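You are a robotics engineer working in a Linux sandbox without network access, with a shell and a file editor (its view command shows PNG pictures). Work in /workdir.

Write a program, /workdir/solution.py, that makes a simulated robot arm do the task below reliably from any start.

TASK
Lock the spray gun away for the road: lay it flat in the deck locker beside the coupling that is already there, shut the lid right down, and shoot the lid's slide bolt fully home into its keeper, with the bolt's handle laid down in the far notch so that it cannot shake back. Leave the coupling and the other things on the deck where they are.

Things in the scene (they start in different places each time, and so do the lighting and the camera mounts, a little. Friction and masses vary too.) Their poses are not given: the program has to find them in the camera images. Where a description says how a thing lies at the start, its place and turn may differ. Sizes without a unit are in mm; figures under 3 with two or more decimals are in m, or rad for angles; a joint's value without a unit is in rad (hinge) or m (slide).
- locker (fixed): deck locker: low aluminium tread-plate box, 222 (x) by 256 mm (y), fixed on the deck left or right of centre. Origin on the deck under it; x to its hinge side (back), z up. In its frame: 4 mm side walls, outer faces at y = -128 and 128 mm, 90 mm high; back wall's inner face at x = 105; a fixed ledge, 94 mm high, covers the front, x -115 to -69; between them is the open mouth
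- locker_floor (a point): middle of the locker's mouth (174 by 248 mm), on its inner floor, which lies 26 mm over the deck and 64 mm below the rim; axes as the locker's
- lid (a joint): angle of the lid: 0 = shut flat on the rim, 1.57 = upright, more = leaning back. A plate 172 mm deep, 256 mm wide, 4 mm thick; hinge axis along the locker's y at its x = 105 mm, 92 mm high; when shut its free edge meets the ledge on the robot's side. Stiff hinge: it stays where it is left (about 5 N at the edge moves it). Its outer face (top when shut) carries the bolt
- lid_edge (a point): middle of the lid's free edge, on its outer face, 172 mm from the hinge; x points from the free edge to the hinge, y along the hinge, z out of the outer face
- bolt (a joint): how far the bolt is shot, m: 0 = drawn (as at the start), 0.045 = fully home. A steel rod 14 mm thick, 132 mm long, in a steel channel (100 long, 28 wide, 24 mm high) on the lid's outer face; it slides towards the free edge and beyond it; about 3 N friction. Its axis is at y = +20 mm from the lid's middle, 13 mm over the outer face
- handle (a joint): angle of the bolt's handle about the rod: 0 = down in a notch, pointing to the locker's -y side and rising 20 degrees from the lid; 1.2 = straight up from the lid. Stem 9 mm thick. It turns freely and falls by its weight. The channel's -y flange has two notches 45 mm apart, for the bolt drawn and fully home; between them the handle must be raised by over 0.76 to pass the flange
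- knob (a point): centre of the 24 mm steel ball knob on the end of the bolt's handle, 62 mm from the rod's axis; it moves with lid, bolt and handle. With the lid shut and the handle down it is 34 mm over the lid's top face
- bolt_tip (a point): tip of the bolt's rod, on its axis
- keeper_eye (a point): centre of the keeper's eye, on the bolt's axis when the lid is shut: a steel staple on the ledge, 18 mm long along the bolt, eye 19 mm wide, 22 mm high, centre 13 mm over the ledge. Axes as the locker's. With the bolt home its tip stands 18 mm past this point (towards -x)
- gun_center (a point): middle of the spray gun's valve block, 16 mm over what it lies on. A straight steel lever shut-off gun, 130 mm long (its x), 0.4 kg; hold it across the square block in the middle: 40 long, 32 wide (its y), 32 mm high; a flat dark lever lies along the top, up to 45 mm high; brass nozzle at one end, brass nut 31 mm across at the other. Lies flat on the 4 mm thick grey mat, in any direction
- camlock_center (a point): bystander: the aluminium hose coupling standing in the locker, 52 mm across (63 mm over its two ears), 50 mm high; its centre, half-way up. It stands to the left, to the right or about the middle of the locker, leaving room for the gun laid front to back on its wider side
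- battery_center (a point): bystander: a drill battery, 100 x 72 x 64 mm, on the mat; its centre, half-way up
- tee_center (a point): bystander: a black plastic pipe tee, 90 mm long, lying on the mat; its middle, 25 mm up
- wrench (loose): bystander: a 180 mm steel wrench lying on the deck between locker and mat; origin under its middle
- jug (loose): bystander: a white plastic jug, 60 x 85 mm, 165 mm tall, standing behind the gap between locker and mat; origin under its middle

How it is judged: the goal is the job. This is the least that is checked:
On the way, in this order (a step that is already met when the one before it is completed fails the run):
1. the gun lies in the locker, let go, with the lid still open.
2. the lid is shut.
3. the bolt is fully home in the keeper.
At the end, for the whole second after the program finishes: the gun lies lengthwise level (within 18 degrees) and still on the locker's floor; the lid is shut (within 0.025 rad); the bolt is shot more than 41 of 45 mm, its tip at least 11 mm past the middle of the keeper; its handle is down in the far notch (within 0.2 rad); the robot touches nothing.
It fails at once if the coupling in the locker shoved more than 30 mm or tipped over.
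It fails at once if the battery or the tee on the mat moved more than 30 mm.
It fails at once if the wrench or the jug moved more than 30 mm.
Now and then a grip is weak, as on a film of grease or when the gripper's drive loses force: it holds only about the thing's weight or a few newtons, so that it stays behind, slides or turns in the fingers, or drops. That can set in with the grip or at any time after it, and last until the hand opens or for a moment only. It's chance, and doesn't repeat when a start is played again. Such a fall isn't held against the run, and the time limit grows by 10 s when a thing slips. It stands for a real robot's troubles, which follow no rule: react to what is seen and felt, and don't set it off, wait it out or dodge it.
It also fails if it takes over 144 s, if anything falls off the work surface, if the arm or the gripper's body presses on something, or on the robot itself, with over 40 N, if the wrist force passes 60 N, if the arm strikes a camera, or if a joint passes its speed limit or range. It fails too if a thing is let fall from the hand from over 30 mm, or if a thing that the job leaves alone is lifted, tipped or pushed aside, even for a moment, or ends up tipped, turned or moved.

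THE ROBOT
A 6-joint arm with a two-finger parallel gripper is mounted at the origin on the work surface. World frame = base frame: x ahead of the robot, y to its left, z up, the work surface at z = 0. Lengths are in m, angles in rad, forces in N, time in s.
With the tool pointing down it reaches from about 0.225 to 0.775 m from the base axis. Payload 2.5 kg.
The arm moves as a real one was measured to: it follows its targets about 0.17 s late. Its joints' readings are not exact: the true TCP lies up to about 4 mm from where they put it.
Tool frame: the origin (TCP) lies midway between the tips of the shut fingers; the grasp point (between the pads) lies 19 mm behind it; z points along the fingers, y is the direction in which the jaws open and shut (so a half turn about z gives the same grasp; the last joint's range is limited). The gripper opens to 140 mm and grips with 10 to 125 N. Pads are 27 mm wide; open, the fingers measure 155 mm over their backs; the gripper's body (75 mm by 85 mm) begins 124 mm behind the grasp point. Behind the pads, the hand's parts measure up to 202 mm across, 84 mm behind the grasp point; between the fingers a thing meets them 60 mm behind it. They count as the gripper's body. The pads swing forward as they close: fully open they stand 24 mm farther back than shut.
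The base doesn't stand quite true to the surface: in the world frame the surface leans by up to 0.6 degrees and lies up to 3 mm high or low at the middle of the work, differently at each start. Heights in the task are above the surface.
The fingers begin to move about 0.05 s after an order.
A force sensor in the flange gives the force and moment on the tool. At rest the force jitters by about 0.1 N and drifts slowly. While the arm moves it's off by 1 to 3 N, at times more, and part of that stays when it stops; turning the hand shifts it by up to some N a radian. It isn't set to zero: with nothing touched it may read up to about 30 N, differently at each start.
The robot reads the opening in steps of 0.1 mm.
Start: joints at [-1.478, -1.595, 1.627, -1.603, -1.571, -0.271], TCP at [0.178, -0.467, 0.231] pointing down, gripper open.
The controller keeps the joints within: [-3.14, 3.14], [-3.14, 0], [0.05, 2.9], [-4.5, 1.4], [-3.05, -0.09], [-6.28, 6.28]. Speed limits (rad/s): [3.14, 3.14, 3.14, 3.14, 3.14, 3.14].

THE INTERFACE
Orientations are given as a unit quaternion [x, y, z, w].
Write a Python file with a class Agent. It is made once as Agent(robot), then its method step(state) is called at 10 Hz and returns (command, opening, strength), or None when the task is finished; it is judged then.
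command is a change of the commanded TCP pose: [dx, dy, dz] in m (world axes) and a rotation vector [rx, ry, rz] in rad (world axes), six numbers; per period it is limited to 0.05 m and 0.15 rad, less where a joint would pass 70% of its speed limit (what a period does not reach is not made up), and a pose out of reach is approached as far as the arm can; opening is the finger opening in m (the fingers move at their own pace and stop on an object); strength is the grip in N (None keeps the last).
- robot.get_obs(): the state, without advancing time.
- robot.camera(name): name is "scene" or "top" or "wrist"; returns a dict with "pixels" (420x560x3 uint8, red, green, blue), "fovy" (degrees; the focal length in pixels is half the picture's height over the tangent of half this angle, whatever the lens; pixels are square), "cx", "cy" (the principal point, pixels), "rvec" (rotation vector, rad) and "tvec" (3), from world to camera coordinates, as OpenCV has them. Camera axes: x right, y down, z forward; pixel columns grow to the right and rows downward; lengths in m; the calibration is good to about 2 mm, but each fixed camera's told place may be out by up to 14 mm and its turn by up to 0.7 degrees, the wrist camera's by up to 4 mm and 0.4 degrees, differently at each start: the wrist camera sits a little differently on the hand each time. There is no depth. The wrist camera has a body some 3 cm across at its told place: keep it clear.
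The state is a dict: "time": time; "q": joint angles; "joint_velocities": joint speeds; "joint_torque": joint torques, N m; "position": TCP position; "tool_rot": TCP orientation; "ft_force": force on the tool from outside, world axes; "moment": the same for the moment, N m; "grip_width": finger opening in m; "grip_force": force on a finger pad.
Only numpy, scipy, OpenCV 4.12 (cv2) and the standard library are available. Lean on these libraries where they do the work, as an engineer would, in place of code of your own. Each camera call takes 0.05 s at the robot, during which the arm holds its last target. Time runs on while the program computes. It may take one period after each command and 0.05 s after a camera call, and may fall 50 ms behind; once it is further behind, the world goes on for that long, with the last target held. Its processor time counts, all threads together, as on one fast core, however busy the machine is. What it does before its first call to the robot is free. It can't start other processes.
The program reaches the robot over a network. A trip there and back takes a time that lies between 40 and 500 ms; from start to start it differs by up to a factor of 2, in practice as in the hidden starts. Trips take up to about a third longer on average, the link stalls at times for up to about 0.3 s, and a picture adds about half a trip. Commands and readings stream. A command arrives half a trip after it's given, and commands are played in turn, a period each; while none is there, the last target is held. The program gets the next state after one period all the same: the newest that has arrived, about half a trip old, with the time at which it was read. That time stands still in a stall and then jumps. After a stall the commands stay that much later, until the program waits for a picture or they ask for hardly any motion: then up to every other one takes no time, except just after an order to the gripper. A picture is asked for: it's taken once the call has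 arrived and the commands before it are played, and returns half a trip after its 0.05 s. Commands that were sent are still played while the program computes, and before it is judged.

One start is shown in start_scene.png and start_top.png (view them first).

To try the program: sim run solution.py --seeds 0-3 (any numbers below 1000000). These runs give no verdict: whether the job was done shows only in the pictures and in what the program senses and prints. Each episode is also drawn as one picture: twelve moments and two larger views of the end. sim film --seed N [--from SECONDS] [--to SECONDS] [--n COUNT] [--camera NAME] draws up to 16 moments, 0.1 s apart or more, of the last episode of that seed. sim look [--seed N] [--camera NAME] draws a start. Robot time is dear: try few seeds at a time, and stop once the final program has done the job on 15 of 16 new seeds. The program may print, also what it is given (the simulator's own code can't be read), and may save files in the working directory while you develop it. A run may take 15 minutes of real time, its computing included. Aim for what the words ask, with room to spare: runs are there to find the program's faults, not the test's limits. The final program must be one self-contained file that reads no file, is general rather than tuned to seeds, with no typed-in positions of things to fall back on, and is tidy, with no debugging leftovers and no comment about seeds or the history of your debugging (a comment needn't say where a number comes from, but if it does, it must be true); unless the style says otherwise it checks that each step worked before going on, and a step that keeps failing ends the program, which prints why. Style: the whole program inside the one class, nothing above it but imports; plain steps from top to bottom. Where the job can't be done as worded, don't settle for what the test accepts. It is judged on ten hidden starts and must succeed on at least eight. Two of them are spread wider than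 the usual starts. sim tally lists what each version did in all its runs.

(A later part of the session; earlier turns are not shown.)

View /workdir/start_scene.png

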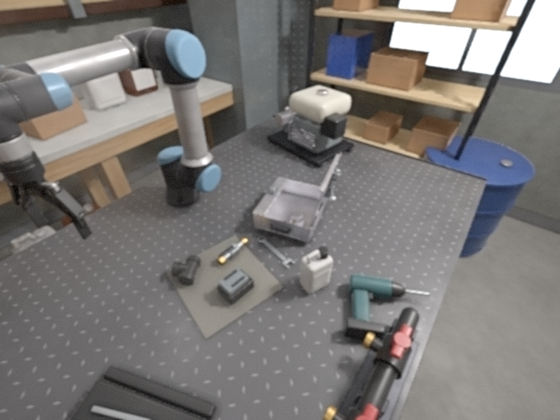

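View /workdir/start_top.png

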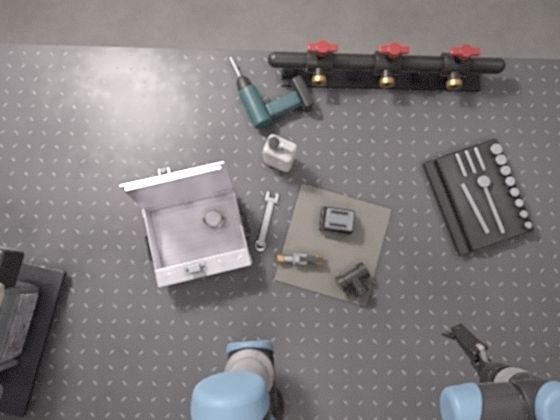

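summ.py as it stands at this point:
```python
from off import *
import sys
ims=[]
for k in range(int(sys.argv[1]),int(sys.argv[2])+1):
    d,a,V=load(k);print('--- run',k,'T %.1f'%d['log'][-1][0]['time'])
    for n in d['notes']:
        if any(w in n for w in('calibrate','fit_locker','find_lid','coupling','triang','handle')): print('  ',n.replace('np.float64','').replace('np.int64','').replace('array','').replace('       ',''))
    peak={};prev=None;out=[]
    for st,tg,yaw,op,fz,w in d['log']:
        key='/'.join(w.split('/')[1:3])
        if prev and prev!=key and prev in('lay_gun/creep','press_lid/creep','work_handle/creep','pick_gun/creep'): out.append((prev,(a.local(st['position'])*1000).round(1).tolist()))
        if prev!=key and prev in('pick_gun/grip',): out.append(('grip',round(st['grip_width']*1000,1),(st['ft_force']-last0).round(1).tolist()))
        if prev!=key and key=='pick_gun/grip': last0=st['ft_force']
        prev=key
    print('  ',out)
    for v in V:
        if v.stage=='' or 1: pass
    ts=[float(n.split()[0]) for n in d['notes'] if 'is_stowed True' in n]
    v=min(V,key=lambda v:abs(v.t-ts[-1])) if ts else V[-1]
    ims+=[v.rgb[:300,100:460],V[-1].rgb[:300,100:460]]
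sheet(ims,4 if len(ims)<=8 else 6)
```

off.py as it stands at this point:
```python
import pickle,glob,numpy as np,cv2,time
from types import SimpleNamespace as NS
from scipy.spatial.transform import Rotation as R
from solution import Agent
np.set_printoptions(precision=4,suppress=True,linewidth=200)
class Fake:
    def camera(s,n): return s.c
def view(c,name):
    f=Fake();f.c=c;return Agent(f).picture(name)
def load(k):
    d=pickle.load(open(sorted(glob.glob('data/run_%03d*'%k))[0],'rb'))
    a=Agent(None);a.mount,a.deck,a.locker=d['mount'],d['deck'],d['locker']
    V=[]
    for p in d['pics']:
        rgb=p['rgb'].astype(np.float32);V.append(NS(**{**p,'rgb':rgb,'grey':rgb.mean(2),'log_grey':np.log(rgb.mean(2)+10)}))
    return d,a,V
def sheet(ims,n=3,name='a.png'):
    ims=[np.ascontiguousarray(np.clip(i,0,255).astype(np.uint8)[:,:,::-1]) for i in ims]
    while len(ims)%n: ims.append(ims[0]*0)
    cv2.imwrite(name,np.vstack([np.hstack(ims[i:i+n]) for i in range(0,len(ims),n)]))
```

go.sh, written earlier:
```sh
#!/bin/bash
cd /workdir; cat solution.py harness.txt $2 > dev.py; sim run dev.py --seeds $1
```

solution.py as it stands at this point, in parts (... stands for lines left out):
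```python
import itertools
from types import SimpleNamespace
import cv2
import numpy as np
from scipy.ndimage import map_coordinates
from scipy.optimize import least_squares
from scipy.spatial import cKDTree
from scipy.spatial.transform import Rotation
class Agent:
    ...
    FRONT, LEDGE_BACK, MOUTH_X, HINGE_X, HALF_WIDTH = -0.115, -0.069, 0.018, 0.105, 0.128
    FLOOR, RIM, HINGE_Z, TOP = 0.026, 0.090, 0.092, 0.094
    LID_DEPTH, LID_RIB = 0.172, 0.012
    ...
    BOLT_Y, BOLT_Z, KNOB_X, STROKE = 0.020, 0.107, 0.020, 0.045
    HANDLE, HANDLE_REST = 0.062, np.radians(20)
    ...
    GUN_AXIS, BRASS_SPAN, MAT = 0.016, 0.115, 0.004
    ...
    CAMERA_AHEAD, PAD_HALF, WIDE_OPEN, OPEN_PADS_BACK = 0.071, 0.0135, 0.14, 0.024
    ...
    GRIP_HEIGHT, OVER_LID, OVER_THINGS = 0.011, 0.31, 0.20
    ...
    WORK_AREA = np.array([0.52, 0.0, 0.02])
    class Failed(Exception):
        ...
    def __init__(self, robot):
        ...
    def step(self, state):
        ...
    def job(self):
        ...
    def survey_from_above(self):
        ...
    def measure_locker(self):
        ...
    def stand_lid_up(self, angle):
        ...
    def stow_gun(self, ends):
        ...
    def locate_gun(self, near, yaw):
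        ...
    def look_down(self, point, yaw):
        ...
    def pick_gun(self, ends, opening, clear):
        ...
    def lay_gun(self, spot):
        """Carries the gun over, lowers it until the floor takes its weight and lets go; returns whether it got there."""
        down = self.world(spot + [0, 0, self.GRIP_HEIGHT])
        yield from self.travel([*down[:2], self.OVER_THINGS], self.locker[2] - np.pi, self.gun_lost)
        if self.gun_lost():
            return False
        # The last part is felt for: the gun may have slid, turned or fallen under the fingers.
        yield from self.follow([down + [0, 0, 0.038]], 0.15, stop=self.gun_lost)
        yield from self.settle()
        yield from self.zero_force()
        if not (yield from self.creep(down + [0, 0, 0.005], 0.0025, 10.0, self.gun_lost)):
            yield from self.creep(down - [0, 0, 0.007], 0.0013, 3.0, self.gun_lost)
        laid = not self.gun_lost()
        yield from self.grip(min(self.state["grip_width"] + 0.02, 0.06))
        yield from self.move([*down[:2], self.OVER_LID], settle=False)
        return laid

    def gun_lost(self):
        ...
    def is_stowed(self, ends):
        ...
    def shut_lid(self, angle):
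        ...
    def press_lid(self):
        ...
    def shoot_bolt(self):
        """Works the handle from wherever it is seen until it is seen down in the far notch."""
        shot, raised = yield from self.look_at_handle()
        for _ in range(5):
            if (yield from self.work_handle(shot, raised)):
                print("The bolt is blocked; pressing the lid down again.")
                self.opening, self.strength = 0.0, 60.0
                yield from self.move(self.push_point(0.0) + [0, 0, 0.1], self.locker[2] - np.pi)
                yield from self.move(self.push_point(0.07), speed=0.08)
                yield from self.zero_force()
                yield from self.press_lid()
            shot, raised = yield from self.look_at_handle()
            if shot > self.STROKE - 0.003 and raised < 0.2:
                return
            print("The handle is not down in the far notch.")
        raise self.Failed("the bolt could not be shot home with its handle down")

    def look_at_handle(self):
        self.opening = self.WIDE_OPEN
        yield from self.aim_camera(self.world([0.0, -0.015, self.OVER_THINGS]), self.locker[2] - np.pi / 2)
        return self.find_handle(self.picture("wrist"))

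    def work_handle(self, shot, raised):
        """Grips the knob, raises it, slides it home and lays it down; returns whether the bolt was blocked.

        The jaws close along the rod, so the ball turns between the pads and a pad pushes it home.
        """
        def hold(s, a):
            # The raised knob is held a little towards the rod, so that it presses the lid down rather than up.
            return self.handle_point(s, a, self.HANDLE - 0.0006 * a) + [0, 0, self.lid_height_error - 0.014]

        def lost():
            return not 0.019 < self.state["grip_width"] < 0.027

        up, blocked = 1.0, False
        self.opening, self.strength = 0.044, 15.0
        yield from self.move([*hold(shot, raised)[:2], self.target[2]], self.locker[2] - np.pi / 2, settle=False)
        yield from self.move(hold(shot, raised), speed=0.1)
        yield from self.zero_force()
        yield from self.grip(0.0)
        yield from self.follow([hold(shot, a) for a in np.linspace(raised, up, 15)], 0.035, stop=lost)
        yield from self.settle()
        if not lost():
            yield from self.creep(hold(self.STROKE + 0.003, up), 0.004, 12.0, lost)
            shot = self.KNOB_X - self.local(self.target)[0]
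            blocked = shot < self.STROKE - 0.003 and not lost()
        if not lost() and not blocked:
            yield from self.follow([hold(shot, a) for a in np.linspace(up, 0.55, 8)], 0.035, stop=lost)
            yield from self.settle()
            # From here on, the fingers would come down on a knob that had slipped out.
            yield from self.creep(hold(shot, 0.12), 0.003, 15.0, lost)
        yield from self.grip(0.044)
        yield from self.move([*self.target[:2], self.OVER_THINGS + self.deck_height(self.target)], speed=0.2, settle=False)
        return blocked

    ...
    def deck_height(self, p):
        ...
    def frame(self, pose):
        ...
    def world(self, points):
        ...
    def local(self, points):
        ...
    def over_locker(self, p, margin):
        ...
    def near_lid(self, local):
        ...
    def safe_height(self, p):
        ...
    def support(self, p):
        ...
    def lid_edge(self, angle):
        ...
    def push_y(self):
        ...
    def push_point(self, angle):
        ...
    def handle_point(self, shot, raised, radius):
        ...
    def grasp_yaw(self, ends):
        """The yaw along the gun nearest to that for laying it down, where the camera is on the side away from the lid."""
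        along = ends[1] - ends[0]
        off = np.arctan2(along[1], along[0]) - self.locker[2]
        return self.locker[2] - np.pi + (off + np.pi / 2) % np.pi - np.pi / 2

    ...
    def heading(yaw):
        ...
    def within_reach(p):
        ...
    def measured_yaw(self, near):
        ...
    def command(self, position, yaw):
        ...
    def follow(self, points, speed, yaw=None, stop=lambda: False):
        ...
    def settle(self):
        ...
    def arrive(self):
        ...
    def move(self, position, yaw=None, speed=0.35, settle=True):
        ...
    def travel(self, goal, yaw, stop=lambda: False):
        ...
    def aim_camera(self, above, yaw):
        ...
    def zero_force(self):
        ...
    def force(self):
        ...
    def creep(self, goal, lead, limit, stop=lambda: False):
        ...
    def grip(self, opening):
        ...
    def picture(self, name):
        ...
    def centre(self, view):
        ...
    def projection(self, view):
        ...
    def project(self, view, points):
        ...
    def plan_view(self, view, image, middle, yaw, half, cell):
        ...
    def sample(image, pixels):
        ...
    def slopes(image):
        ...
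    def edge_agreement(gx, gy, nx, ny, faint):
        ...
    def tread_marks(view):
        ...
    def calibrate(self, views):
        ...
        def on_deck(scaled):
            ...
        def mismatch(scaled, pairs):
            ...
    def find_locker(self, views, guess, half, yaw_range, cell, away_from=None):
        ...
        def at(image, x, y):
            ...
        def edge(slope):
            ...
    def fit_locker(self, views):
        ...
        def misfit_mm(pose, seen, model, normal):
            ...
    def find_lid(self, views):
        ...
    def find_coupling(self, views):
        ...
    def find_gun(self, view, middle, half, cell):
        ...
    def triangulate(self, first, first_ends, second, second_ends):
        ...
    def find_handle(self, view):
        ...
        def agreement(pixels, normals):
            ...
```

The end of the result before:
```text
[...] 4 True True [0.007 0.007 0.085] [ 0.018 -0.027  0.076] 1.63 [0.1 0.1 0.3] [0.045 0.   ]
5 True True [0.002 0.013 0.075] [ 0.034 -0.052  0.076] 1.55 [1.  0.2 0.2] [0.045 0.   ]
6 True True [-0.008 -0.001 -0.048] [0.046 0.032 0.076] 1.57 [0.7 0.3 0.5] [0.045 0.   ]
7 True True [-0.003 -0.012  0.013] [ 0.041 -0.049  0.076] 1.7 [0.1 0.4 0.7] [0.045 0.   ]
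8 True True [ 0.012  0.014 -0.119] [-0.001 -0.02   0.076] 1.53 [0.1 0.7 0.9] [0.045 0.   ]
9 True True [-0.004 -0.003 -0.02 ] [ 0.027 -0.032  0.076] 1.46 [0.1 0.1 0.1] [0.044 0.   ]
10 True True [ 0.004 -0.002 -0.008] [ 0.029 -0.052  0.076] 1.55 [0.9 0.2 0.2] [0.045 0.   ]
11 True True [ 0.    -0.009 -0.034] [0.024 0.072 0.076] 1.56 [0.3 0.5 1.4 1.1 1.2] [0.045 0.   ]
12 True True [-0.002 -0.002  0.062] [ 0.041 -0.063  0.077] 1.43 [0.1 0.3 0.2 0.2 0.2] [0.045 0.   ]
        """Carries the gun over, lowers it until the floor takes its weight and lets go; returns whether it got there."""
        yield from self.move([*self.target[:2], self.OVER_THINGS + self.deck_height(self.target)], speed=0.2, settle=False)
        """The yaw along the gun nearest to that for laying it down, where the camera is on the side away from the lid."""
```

```bash
cd /workdir; python3 - <<'E'
s=open('solution.py').read()
s=s.replace('"""Carries the gun over, lowers it until the floor takes its weight and lets go; returns whether it got there."""','"""Carries the gun over, lowers it until the floor bears it and lets go; returns whether it got there."""')
s=s.replace("self.OVER_THINGS + self.deck_height(self.target)], speed","self.OVER_THINGS], speed")
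s=s.replace('"""The yaw along the gun nearest to that for laying it down, where the camera is on the side away from the lid."""','"""The yaw along the gun nearest to that for laying it down, which keeps the camera away from the lid."""')
open('solution.py','w').write(s)
s=open('inject.txt').read()
s=s.replace("'carry_gun' in w and abs(L[1])<GUN_Y.get(s.kind,0)","s.kind==779 and 'lay_gun/follow' in w and L[2]<0.1").replace("'work_handle/'+KNOB[s.kind][0] in w and KNOB[s.kind][1](L)","s.kind==779 and 'work_handle/follow' in w and L[0]<-0.02 and L[2]<0.148")
open('inject.txt','w').write(s)
E
./go.sh 2,11 inject.txt; python3 summ.py 13 14; cat > fz.py <<'E'
from off import *
import sys
for k in map(int,sys.argv[1:]):
    d,a,V=load(k);prev=None;Rl=a.frame(a.locker)[0]
    for st,tg,yaw,op,fz,w in d['log']:
        key='/'.join(w.split('/')[1:3])
        if key!=prev:
            if prev and prev.split('/')[0] in('work_handle','lay_gun','press_lid'): print('%.1f'%t0,prev,'until',(a.local(st['position'])*1000).round(1),'peak',pk.round(1),'w',round(st['grip_width']*1000,1))
            pk=np.zeros(3);t0=st['time']
        f=(st['ft_force']-fz)@Rl
        if np.linalg.norm(f)>np.linalg.norm(pk): pk=f
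        prev=key
E
python3 fz.py 13 14
```

View /workdir/a.png

```text
seed 2: ran (73.25 s, 0.33 s of it while the program computed)
  peaks (forces smoothed over 0.04 s; joint_speed as a share of its limit): {'wrist_N': 23.67, 'joint_speed': 0.36}
  printed:
    INJECT gun 23.1 [ 0.0179 -0.0444  0.0955]
    The gun is not in the hand; looking for it again.
    INJECT knob 67.1 [-0.0266 -0.0067  0.1469]
    Done: gun stowed, lid shut, bolt home, handle down.
    saved 013_779
seed 11: ran (103.78 s, 0.46 s of it while the program computed)
  peaks (forces smoothed over 0.04 s; joint_speed as a share of its limit): {'wrist_N': 24.92, 'joint_speed': 0.4}
  printed:
    Done: gun stowed, lid shut, bolt home, handle down.
    saved 014_235
seed 2 drawn, picture: /workdir/pics/film_18_2.png
seed 11 drawn, picture: /workdir/pics/film_18_11.png
2 run
--- run 13 T 71.0
   10.3 calibrate True (([-0.0013, -0.0038, -0.0002,  0.001 , -0.0022, -0.008 ]), ([0.0011, 0.0005, 0.0102]))
   10.3 fit_locker True (([ 0.5571,  0.1171, -0.2254]), 0)
   10.3 find_coupling [0.042  0.042  0.0756] 0
   10.3 find_lid 1.6949999999999874 
   29.7 triangulate [[0.5109 0.136  0.0492] [0.6157 0.0966 0.0449]] (([[-0.0493,  0.0086,  0.0467],[ 0.0616, -0.0064,  0.0428]]), (0.028316286471999758))
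   49.2 find_handle ((0.0005), 0.0) 
   71.0 find_handle ((0.045), 0.0) 
   [('grip', 30.7, [-0.5, -0.4, 2.5]), ('press_lid/creep', [-26.3, -80.0, 92.4]), ('work_handle/creep', [-26.7, 6.1, 151.6])]
--- run 14 T 101.3
   11.2 calibrate True (([-0.0013, -0.0033, -0.0016,  0.0024, -0.0057, -0.0062]), ([-0.0015,  0.0025, -0.0005]))
   11.2 fit_locker True (([ 0.5174,  0.2624, -0.2596]), 0)
   11.2 find_coupling [ 0.029 -0.001  0.076] 0
   11.2 find_lid 1.7049999999999872 
   48.9 triangulate [[0.4987 0.3475 0.0461] [0.6121 0.3206 0.0314]] (([[-0.0397,  0.0774,  0.0478],[ 0.0766,  0.0806,  0.0328]]), (0.024464475860043456))
   69.7 find_handle ((0.0), 0.0) 
   101.3 find_handle ((0.045), 0.0) 
   [('grip', 30.7, [-0.2, -0.0, 2.6]), ('lay_gun/creep', [18.0, 77.5, 35.4]), ('press_lid/creep', [-26.5, -79.9, 92.2]), ('work_handle/creep', [-26.5, 6.2, 151.3]), ('work_handle/creep', [-25.7, -34.7, 119.6])]
20.0 lay_gun/travel until [ 17.4 -43.8 197.7] peak [ -2.1  -3.4 -13. ] w 30.7
22.2 lay_gun/follow until [ 17.8 -43.8 154. ] peak [ -2.4  -3.4 -11.8] w 30.7
23.4 lay_gun/settle until [ 17.9 -44.6  75.6] peak [ -1.4  -2.4 -11.2] w 0.0
24.2 lay_gun/zero_force until [ 17.9 -44.6  75. ] peak [-1.6 -3.  -7.8] w 0.0
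24.5 lay_gun/grip until [ 17.9 -44.6  75. ] peak [0.1 0.1 0.7] w 20.0
25.2 lay_gun/move until [ 18.7 -43.7 160.2] peak [-0.6  0.7 -1.9] w 20.0
39.6 press_lid/creep until [-26.3 -80.   92.4] peak [-5.6 -0.5 10.9] w -0.0
45.7 press_lid/move until [-26.5 -80.   95.8] peak [-9.9 -0.7 20.7] w -0.0
49.2 work_handle/move until [ 19.5 -38.4 113. ] peak [ 1.7  2.3 -2.3] w 44.0
52.4 work_handle/zero_force until [ 19.5 -38.4 112.6] peak [ 2.1  0.3 -1.2] w 44.0
52.7 work_handle/grip until [ 19.6 -38.4 112.7] peak [-0.1 -0.1  1.8] w 22.2
53.5 work_handle/follow until [ 19.5 -14.9 142.5] peak [-1.8 -3.7  1.2] w 22.2
55.4 work_handle/settle until [ 19.5   5.5 151.4] peak [-2.6 -3.8  6.1] w 22.2
56.1 work_handle/creep until [-26.7   6.1 151.6] peak [12.5  0.3 -5.6] w 22.2
66.9 work_handle/follow until [-26.1   2.7 150.6] peak [12.7  0.1 -5.8] w 22.2
67.6 work_handle/settle until [-26.6 -18.1 140. ] peak [ 5.1 -0.1 -0.7] w 0.0
68.4 work_handle/grip until [-26.6 -18.5 139.7] peak [0.6 0.4 0. ] w 44.0
69.2 work_handle/move until [-26.6 -18.5 139.7] peak [0.7 0.6 0. ] w 44.0
21.6 lay_gun/travel until [ 18.2  77.2 201.1] peak [-7.1  4.9 -8.7] w 30.7
24.9 lay_gun/follow until [ 18.3  77.5 149.3] peak [-6.2  2.6 -8.1] w 30.7
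26.1 lay_gun/settle until [17.8 77.3 74.9] peak [-6.5  4.2 -7.4] w 30.7
26.9 lay_gun/zero_force until [17.9 77.4 74.6] peak [-6.5  4.  -6.8] w 30.7
27.2 lay_gun/creep until [18.  77.5 35.4] peak [-0.5 -0.5  4.7] w 30.7
43.4 lay_gun/grip until [18.  77.5 35.5] peak [-1.7 -1.5 11.2] w 50.3
44.1 lay_gun/move until [ 18.9  78.  132.9] peak [-0.4 -0.2  4.1] w 50.7
59.2 press_lid/creep until [-26.5 -79.9  92.2] peak [-6.  -2.2 10.9] w 0.0
66.0 press_lid/move until [-26.5 -79.9  92.3] peak [-11.2  -4.3  22.2] w 0.0
69.7 work_handle/move until [ 19.9 -38.3 112.7] peak [-0.7 -3.4  0.1] w 44.0
72.9 work_handle/zero_force until [ 20.  -38.3 112.4] peak [ 0.3 -2.  -0. ] w 44.0
73.2 work_handle/grip until [ 19.9 -38.3 112.5] peak [-1.  -0.1  1.5] w 22.2
74.4 work_handle/follow until [ 19.8 -13.8 142.9] peak [-3.  -4.7  2. ] w 22.2
76.4 work_handle/settle until [ 19.9   5.7 151.2] peak [-3.1 -3.1  4.5] w 22.2
77.1 work_handle/creep until [-26.5   6.2 151.3] peak [12.3 -0.2 -4.9] w 22.2
89.3 work_handle/follow until [-25.8   2.6 150.3] peak [13.1 -0.4 -5.3] w 22.2
90.0 work_handle/settle until [-25.8 -18.1 139.7] peak [ 4.9  2.9 -2. ] w 22.2
91.1 work_handle/creep until [-25.7 -34.7 119.6] peak [ 2.6 -4.9  6.5] w 22.2
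98.4 work_handle/grip until [-26.4 -35.2 119.2] peak [ 5.8  4.3 -2.1] w 44.0
99.2 work_handle/move until [-26.4 -35.2 119.2] peak [ 0.  -0.8 -0.5] w 44.0
```

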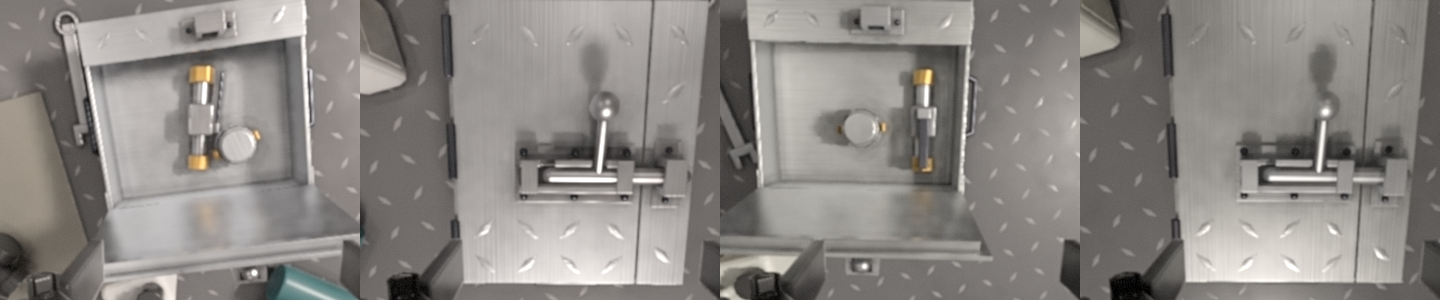

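```bash
cd /workdir; sim run solution.py --seeds 1000-1003; sim run solution.py --seeds 1004-1007; sim tally solution.py | tail -3
```

```text
seed 1000: ran (85.68 s, 0.51 s of it while the program computed)
  peaks (forces smoothed over 0.04 s; joint_speed as a share of its limit): {'wrist_N': 21.39, 'joint_speed': 0.36}
  printed:
    Done: gun stowed, lid shut, bolt home, handle down.
seed 1001: ran (100.74 s, 0.45 s of it while the program computed)
  peaks (forces smoothed over 0.04 s; joint_speed as a share of its limit): {'wrist_N': 22.52, 'joint_speed': 0.45}
  printed:
    Done: gun stowed, lid shut, bolt home, handle down.
seed 1002: ran (94.42 s, 0.49 s of it while the program computed)
  peaks (forces smoothed over 0.04 s; joint_speed as a share of its limit): {'wrist_N': 25.57, 'joint_speed': 0.36}
  printed:
    Done: gun stowed, lid shut, bolt home, handle down.
seed 1003: ran (84.67 s, 0.44 s of it while the program computed)
  peaks (forces smoothed over 0.04 s; joint_speed as a share of its limit): {'wrist_N': 25.37, 'joint_speed': 0.35}
  printed:
    Done: gun stowed, lid shut, bolt home, handle down.
seed 1000 drawn, picture: /workdir/pics/film_22_1000.png
seed 1001 drawn, picture: /workdir/pics/film_22_1001.png
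seed 1002 drawn, picture: /workdir/pics/film_22_1002.png
seed 1003 drawn, picture: /workdir/pics/film_22_1003.png
4 run
seed 1004: ran (87.67 s, 0.45 s of it while the program computed)
  peaks (forces smoothed over 0.04 s; joint_speed as a share of its limit): {'wrist_N': 25.46, 'joint_speed': 0.49}
  printed:
    Done: gun stowed, lid shut, bolt home, handle down.
seed 1005: ran (85.48 s, 0.53 s of it while the program computed)
  peaks (forces smoothed over 0.04 s; joint_speed as a share of its limit): {'wrist_N': 22.55, 'joint_speed': 0.53}
  printed:
    Done: gun stowed, lid shut, bolt home, handle down.
seed 1006: ran (100.07 s, 0.46 s of it while the program computed)
  peaks (forces smoothed over 0.04 s; joint_speed as a share of its limit): {'wrist_N': 24.87, 'joint_speed': 0.37}
  printed:
    Done: gun stowed, lid shut, bolt home, handle down.
seed 1007: ran (99.61 s, 0.45 s of it while the program computed)
  peaks (forces smoothed over 0.04 s; joint_speed as a share of its limit): {'wrist_N': 22.01, 'joint_speed': 0.36}
  printed:
    Done: gun stowed, lid shut, bolt home, handle down.
seed 1004 drawn, picture: /workdir/pics/film_26_1004.png
seed 1005 drawn, picture: /workdir/pics/film_26_1005.png
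seed 1006 drawn, picture: /workdir/pics/film_26_1006.png
seed 1007 drawn, picture: /workdir/pics/film_26_1007.png
4 run
version 7, dev.py: 3 runs, on seeds 1,4-5; peak wrist force 26 N, highest fall 136 mm, largest shift of a thing to be left alone 57 mm
version 8, dev.py: 2 runs, on seeds 2,11; peak wrist force 25 N, highest fall 54 mm, largest shift of a thing to be left alone 2 mm
version 9, solution.py as it stands: 8 runs, on seeds 1000-1007; peak wrist force 26 N, highest fall 0 mm, largest shift of a thing to be left alone 0 mm
```

```bash
cd /workdir; sim run solution.py --seeds 1008-1011; sim run solution.py --seeds 1012-1015; sim tally solution.py | tail -1; sim film --seed 1000 --camera wrist --from 32 --to 50 --n 8
```

```text
seed 1008: ran (106.22 s, 0.45 s of it while the program computed)
  peaks (forces smoothed over 0.04 s; joint_speed as a share of its limit): {'wrist_N': 27.4, 'joint_speed': 0.37}
  printed:
    Done: gun stowed, lid shut, bolt home, handle down.
seed 1009: ran (91.8 s, 0.51 s of it while the program computed)
  peaks (forces smoothed over 0.04 s; joint_speed as a share of its limit): {'wrist_N': 29.87, 'joint_speed': 0.42}
  printed:
    Done: gun stowed, lid shut, bolt home, handle down.
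seed 1010: ran (95.02 s, 0.45 s of it while the program computed)
  peaks (forces smoothed over 0.04 s; joint_speed as a share of its limit): {'wrist_N': 24.37, 'joint_speed': 0.42}
  printed:
    Done: gun stowed, lid shut, bolt home, handle down.
seed 1011: ran (96.23 s, 0.46 s of it while the program computed)
  peaks (forces smoothed over 0.04 s; joint_speed as a share of its limit): {'wrist_N': 23.87, 'joint_speed': 0.37}
  printed:
    Done: gun stowed, lid shut, bolt home, handle down.
seed 1008 drawn, picture: /workdir/pics/film_30_1008.png
seed 1009 drawn, picture: /workdir/pics/film_30_1009.png
seed 1010 drawn, picture: /workdir/pics/film_30_1010.png
seed 1011 drawn, picture: /workdir/pics/film_30_1011.png
4 run
seed 1012: ran (92.11 s, 0.42 s of it while the program computed)
  peaks (forces smoothed over 0.04 s; joint_speed as a share of its limit): {'wrist_N': 26.36, 'joint_speed': 0.5}
  printed:
    Done: gun stowed, lid shut, bolt home, handle down.
seed 1013: ran (86.58 s, 0.47 s of it while the program computed)
  peaks (forces smoothed over 0.04 s; joint_speed as a share of its limit): {'wrist_N': 23.57, 'joint_speed': 0.35}
  printed:
    Done: gun stowed, lid shut, bolt home, handle down.
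seed 1014: ran (93.95 s, 0.46 s of it while the program computed)
  peaks (forces smoothed over 0.04 s; joint_speed as a share of its limit): {'wrist_N': 21.4, 'joint_speed': 0.37}
  printed:
    Done: gun stowed, lid shut, bolt home, handle down.
seed 1015: ran (87.18 s, 0.46 s of it while the program computed)
  peaks (forces smoothed over 0.04 s; joint_speed as a share of its limit): {'wrist_N': 26.95, 'joint_speed': 0.37}
  printed:
    Done: gun stowed, lid shut, bolt home, handle down.
seed 1012 drawn, picture: /workdir/pics/film_34_1012.png
seed 1013 drawn, picture: /workdir/pics/film_34_1013.png
seed 1014 drawn, picture: /workdir/pics/film_34_1014.png
seed 1015 drawn, picture: /workdir/pics/film_34_1015.png
4 run
version 9, solution.py as it stands: 16 runs, on seeds 1000-1015; peak wrist force 30 N, highest fall 0 mm, largest shift of a thing to be left alone 0 mm
picture: /workdir/pics/part_0_1000.png
```

```bash
cd /workdir; python3 - <<'E'
import cv2,glob,numpy as np,subprocess
E_=[];G=[]
T=[85.7,100.7,94.4,84.7,87.7,85.5,100,99.6,106,91.8,95,96,92,86.6,94,87]
for s,t in zip(range(1000,1016),T):
    im=cv2.imread(glob.glob(f'pics/film_*_{s}.png')[0]);e=im[675:1000,140:520].copy();cv2.putText(e,str(s),(5,20),0,.7,(0,255,255),2);E_.append(e)
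    o=subprocess.run(f'sim film --seed {s} --camera wrist --from {t*.44:.1f} --to {t*.52:.1f} --n 4',shell=True,capture_output=True,text=True).stdout
    g=cv2.imread(o.split()[-1]);G.append(g)
cv2.imwrite('a.png',np.vstack([np.hstack(E_[i:i+4]) for i in range(0,16,4)]))
print(G[0].shape)
G=[cv2.resize(g,None,fx=1000/g.shape[1],fy=1000/g.shape[1],interpolation=cv2.INTER_AREA) for g in G]
n=2
cv2.imwrite('b.png',np.vstack([np.hstack(G[i:i+n]) for i in range(0,16,n)]))
E
```

View /workdir/a.png

View /workdir/b.png

```text
(900, 1200, 3)
```

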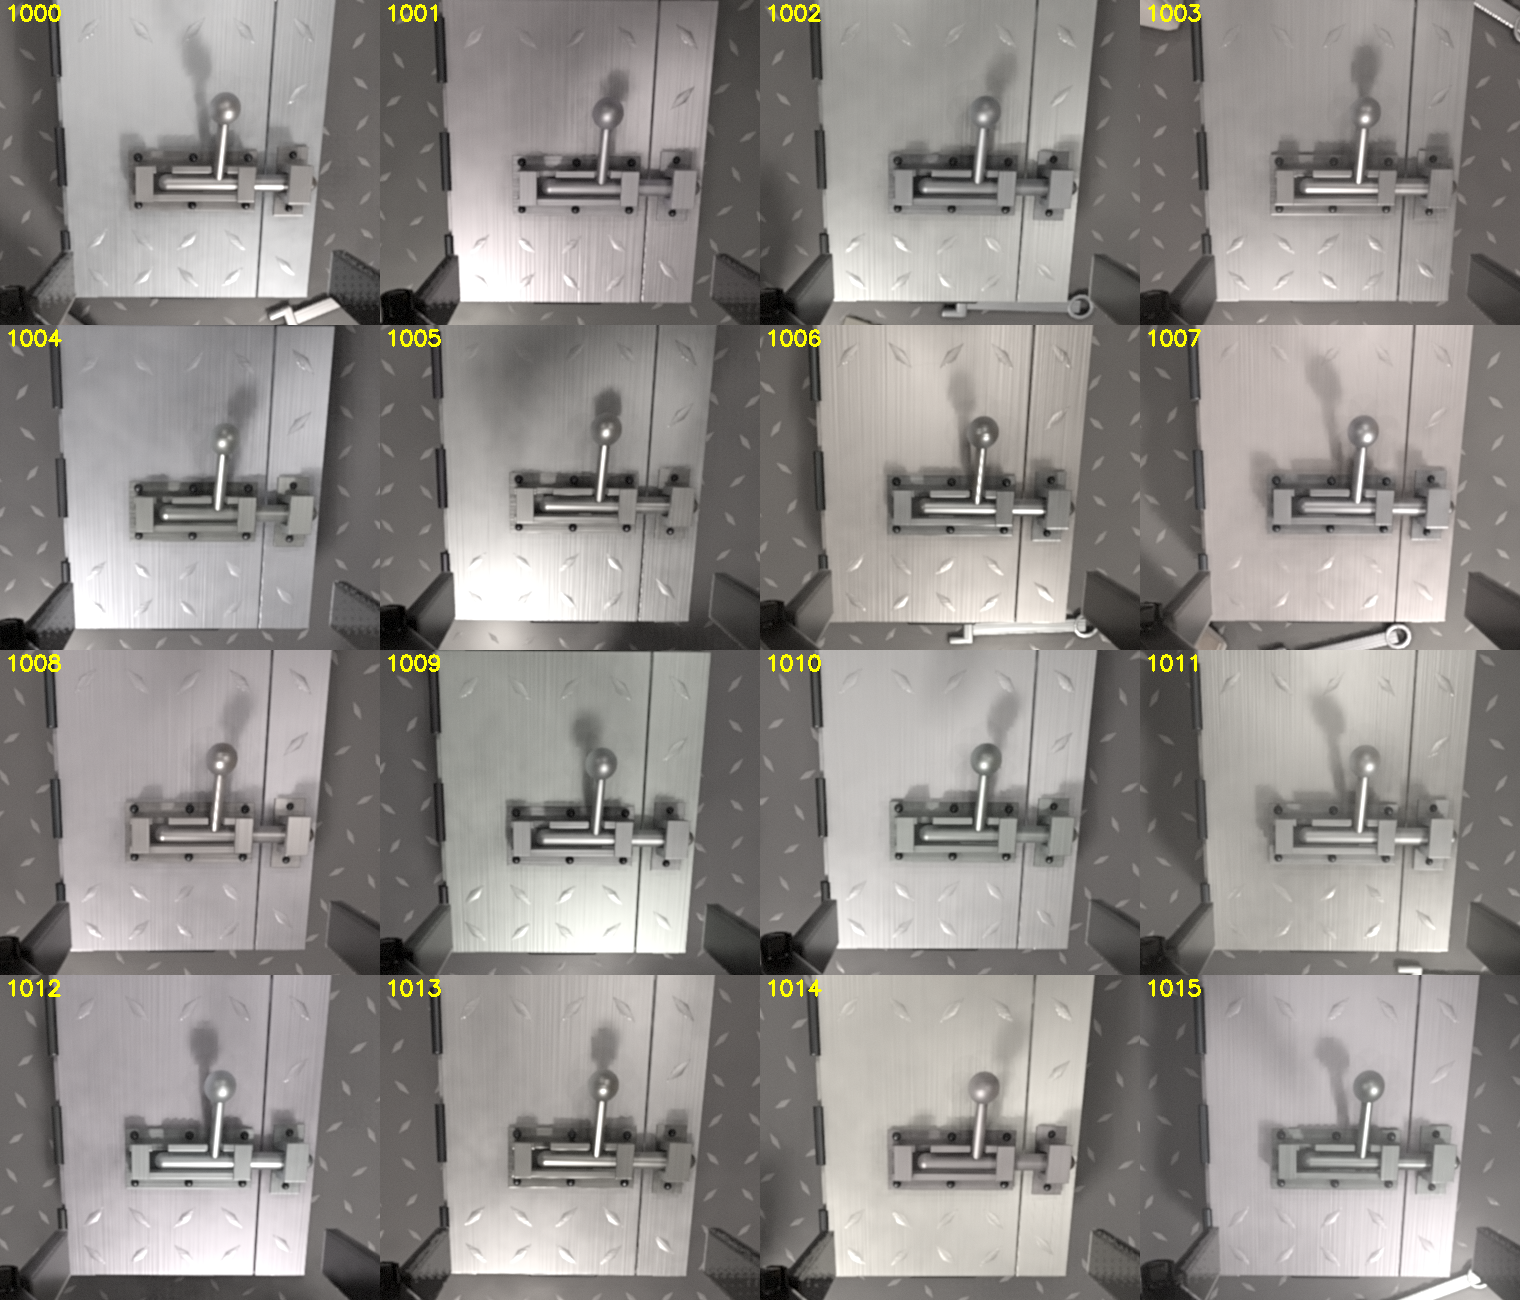

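```text
read_image /workdir/b.png failed: ret.returncode=1, ret.stderr=b'convert: the picture is 2000x6000 pixels; each side may be at most 4096\n'
```

```bash
cd /workdir; python3 - <<'E'
import cv2,numpy as np
b=cv2.imread('b.png');b=np.hstack([b[:3000],b[3000:]]);cv2.imwrite('b.png',cv2.resize(b,None,fx=.55,fy=.55,interpolation=cv2.INTER_AREA))
E
grep -n -i -E "seed|debug|open\(" solution.py; sim tally solution.py | tail -1
```

View /workdir/b.png

```text
version 9, solution.py as it stands: 16 runs, on seeds 1000-1015; peak wrist force 30 N, highest fall 0 mm, largest shift of a thing to be left alone 0 mm
```

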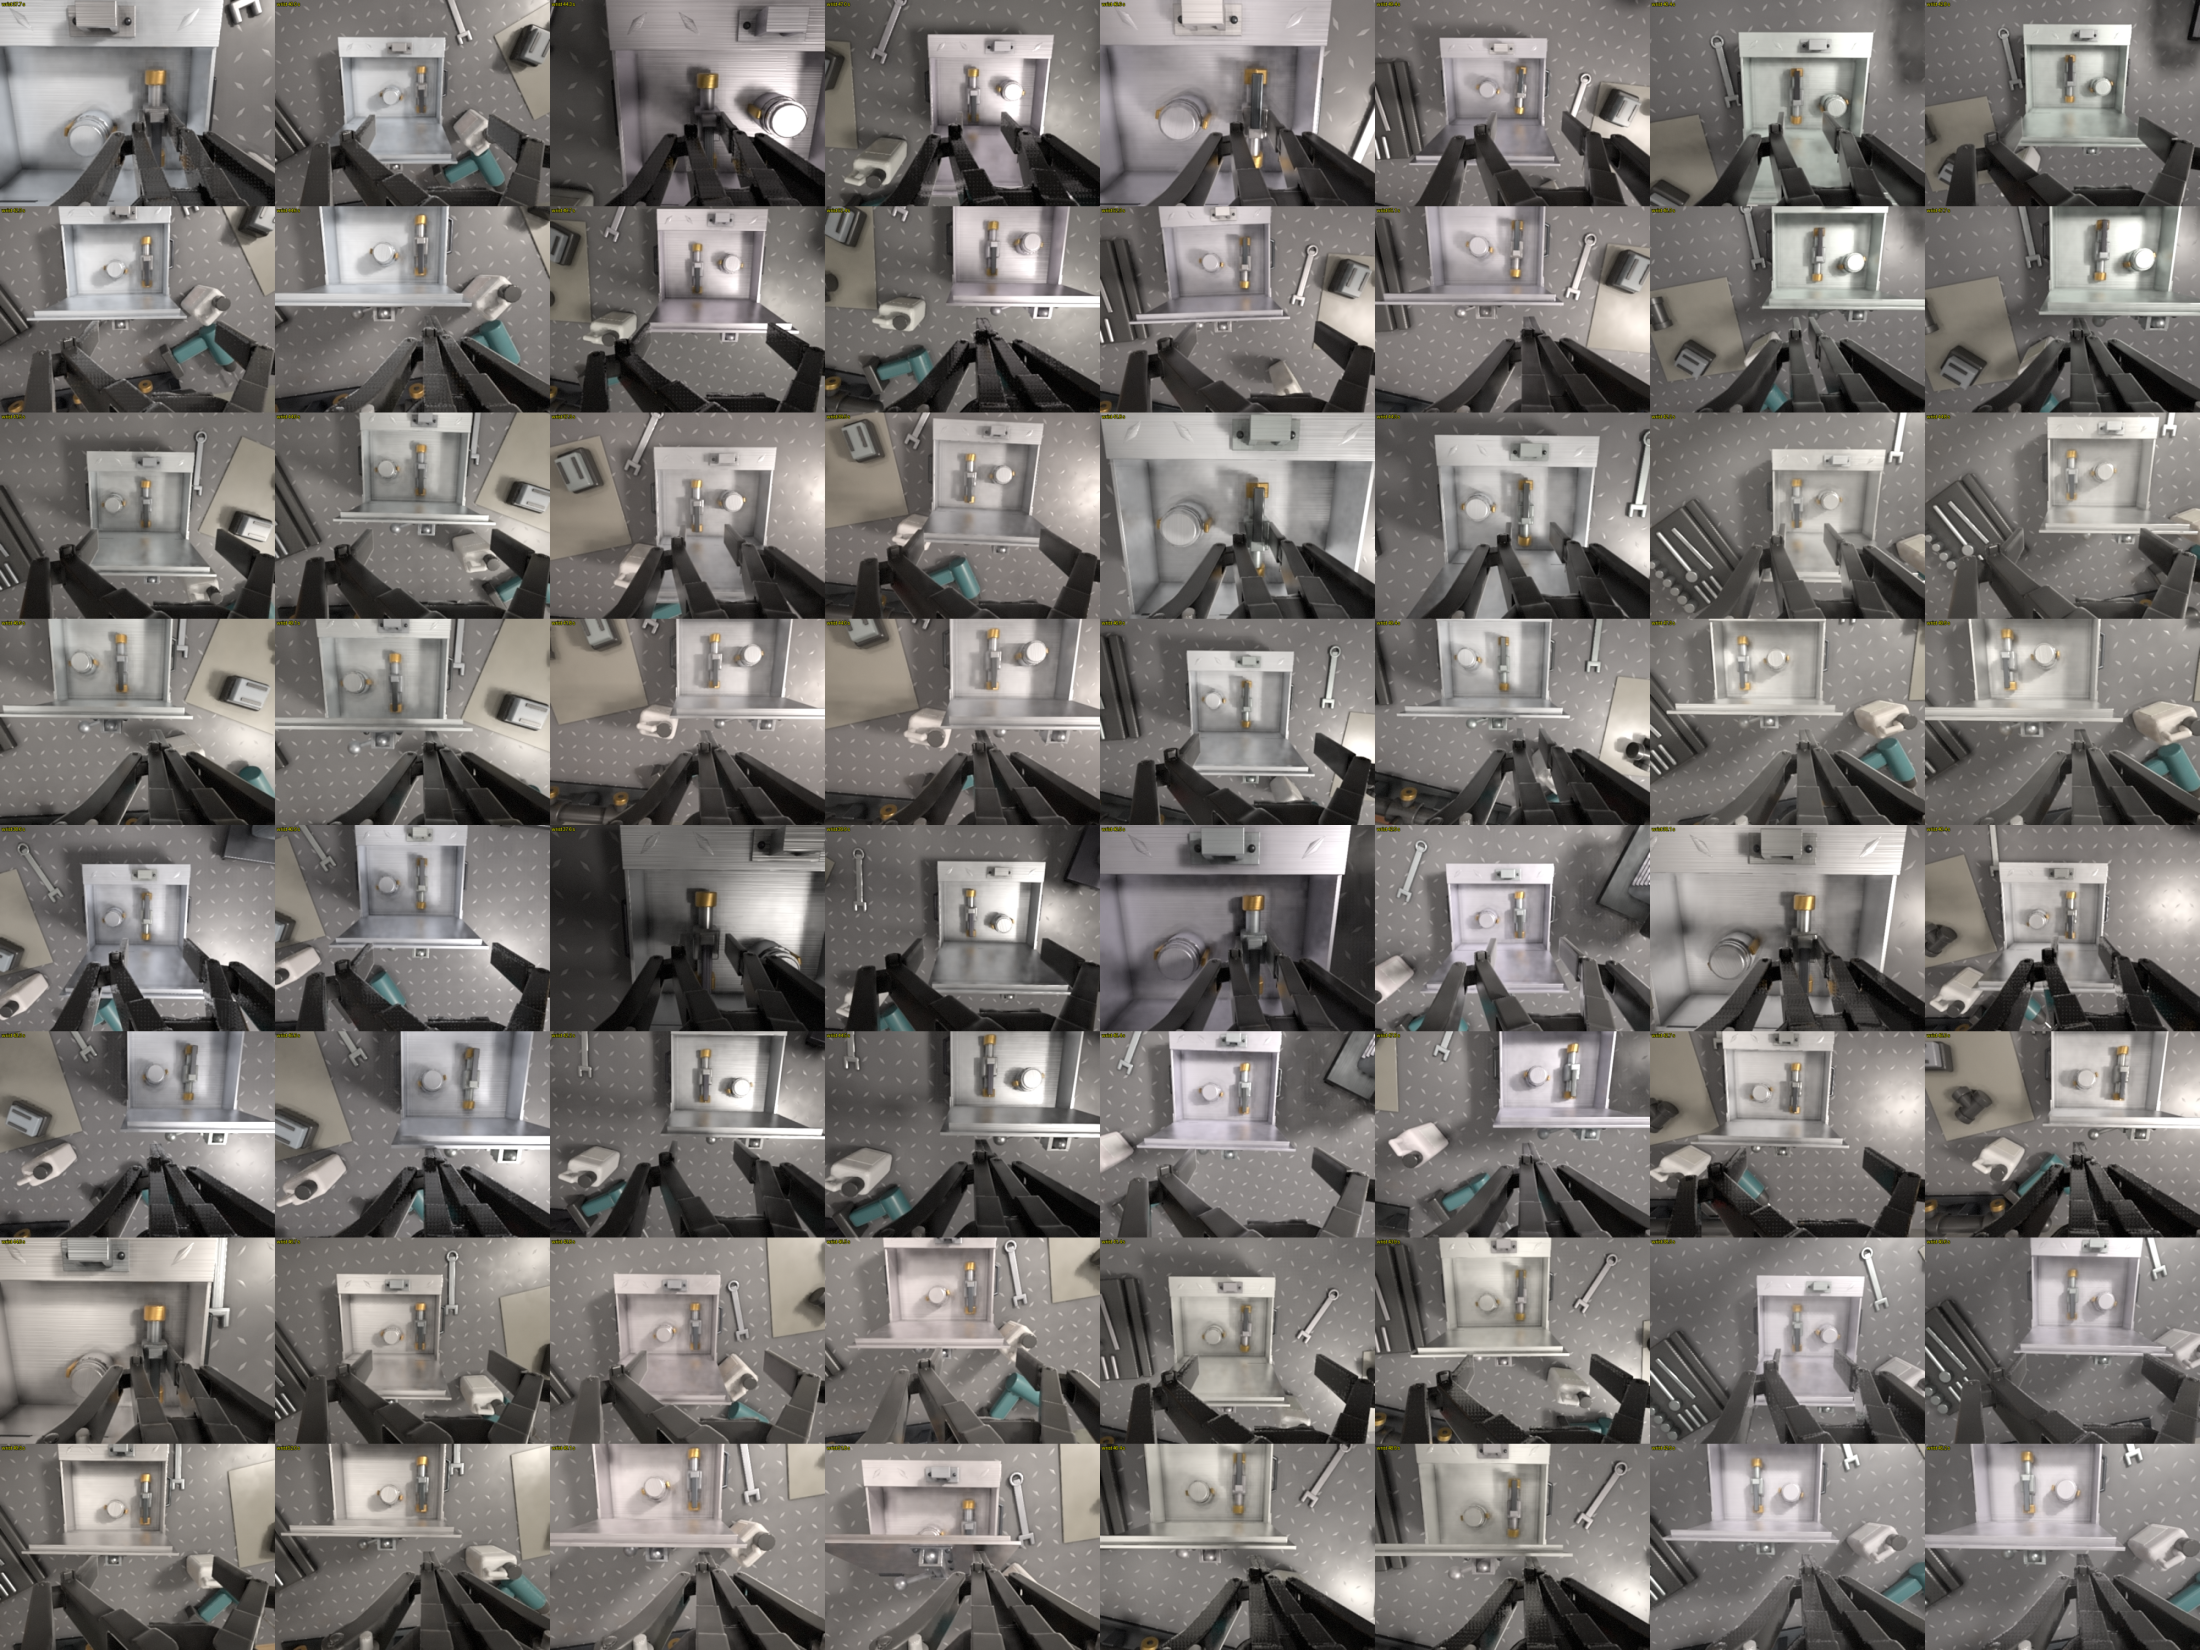

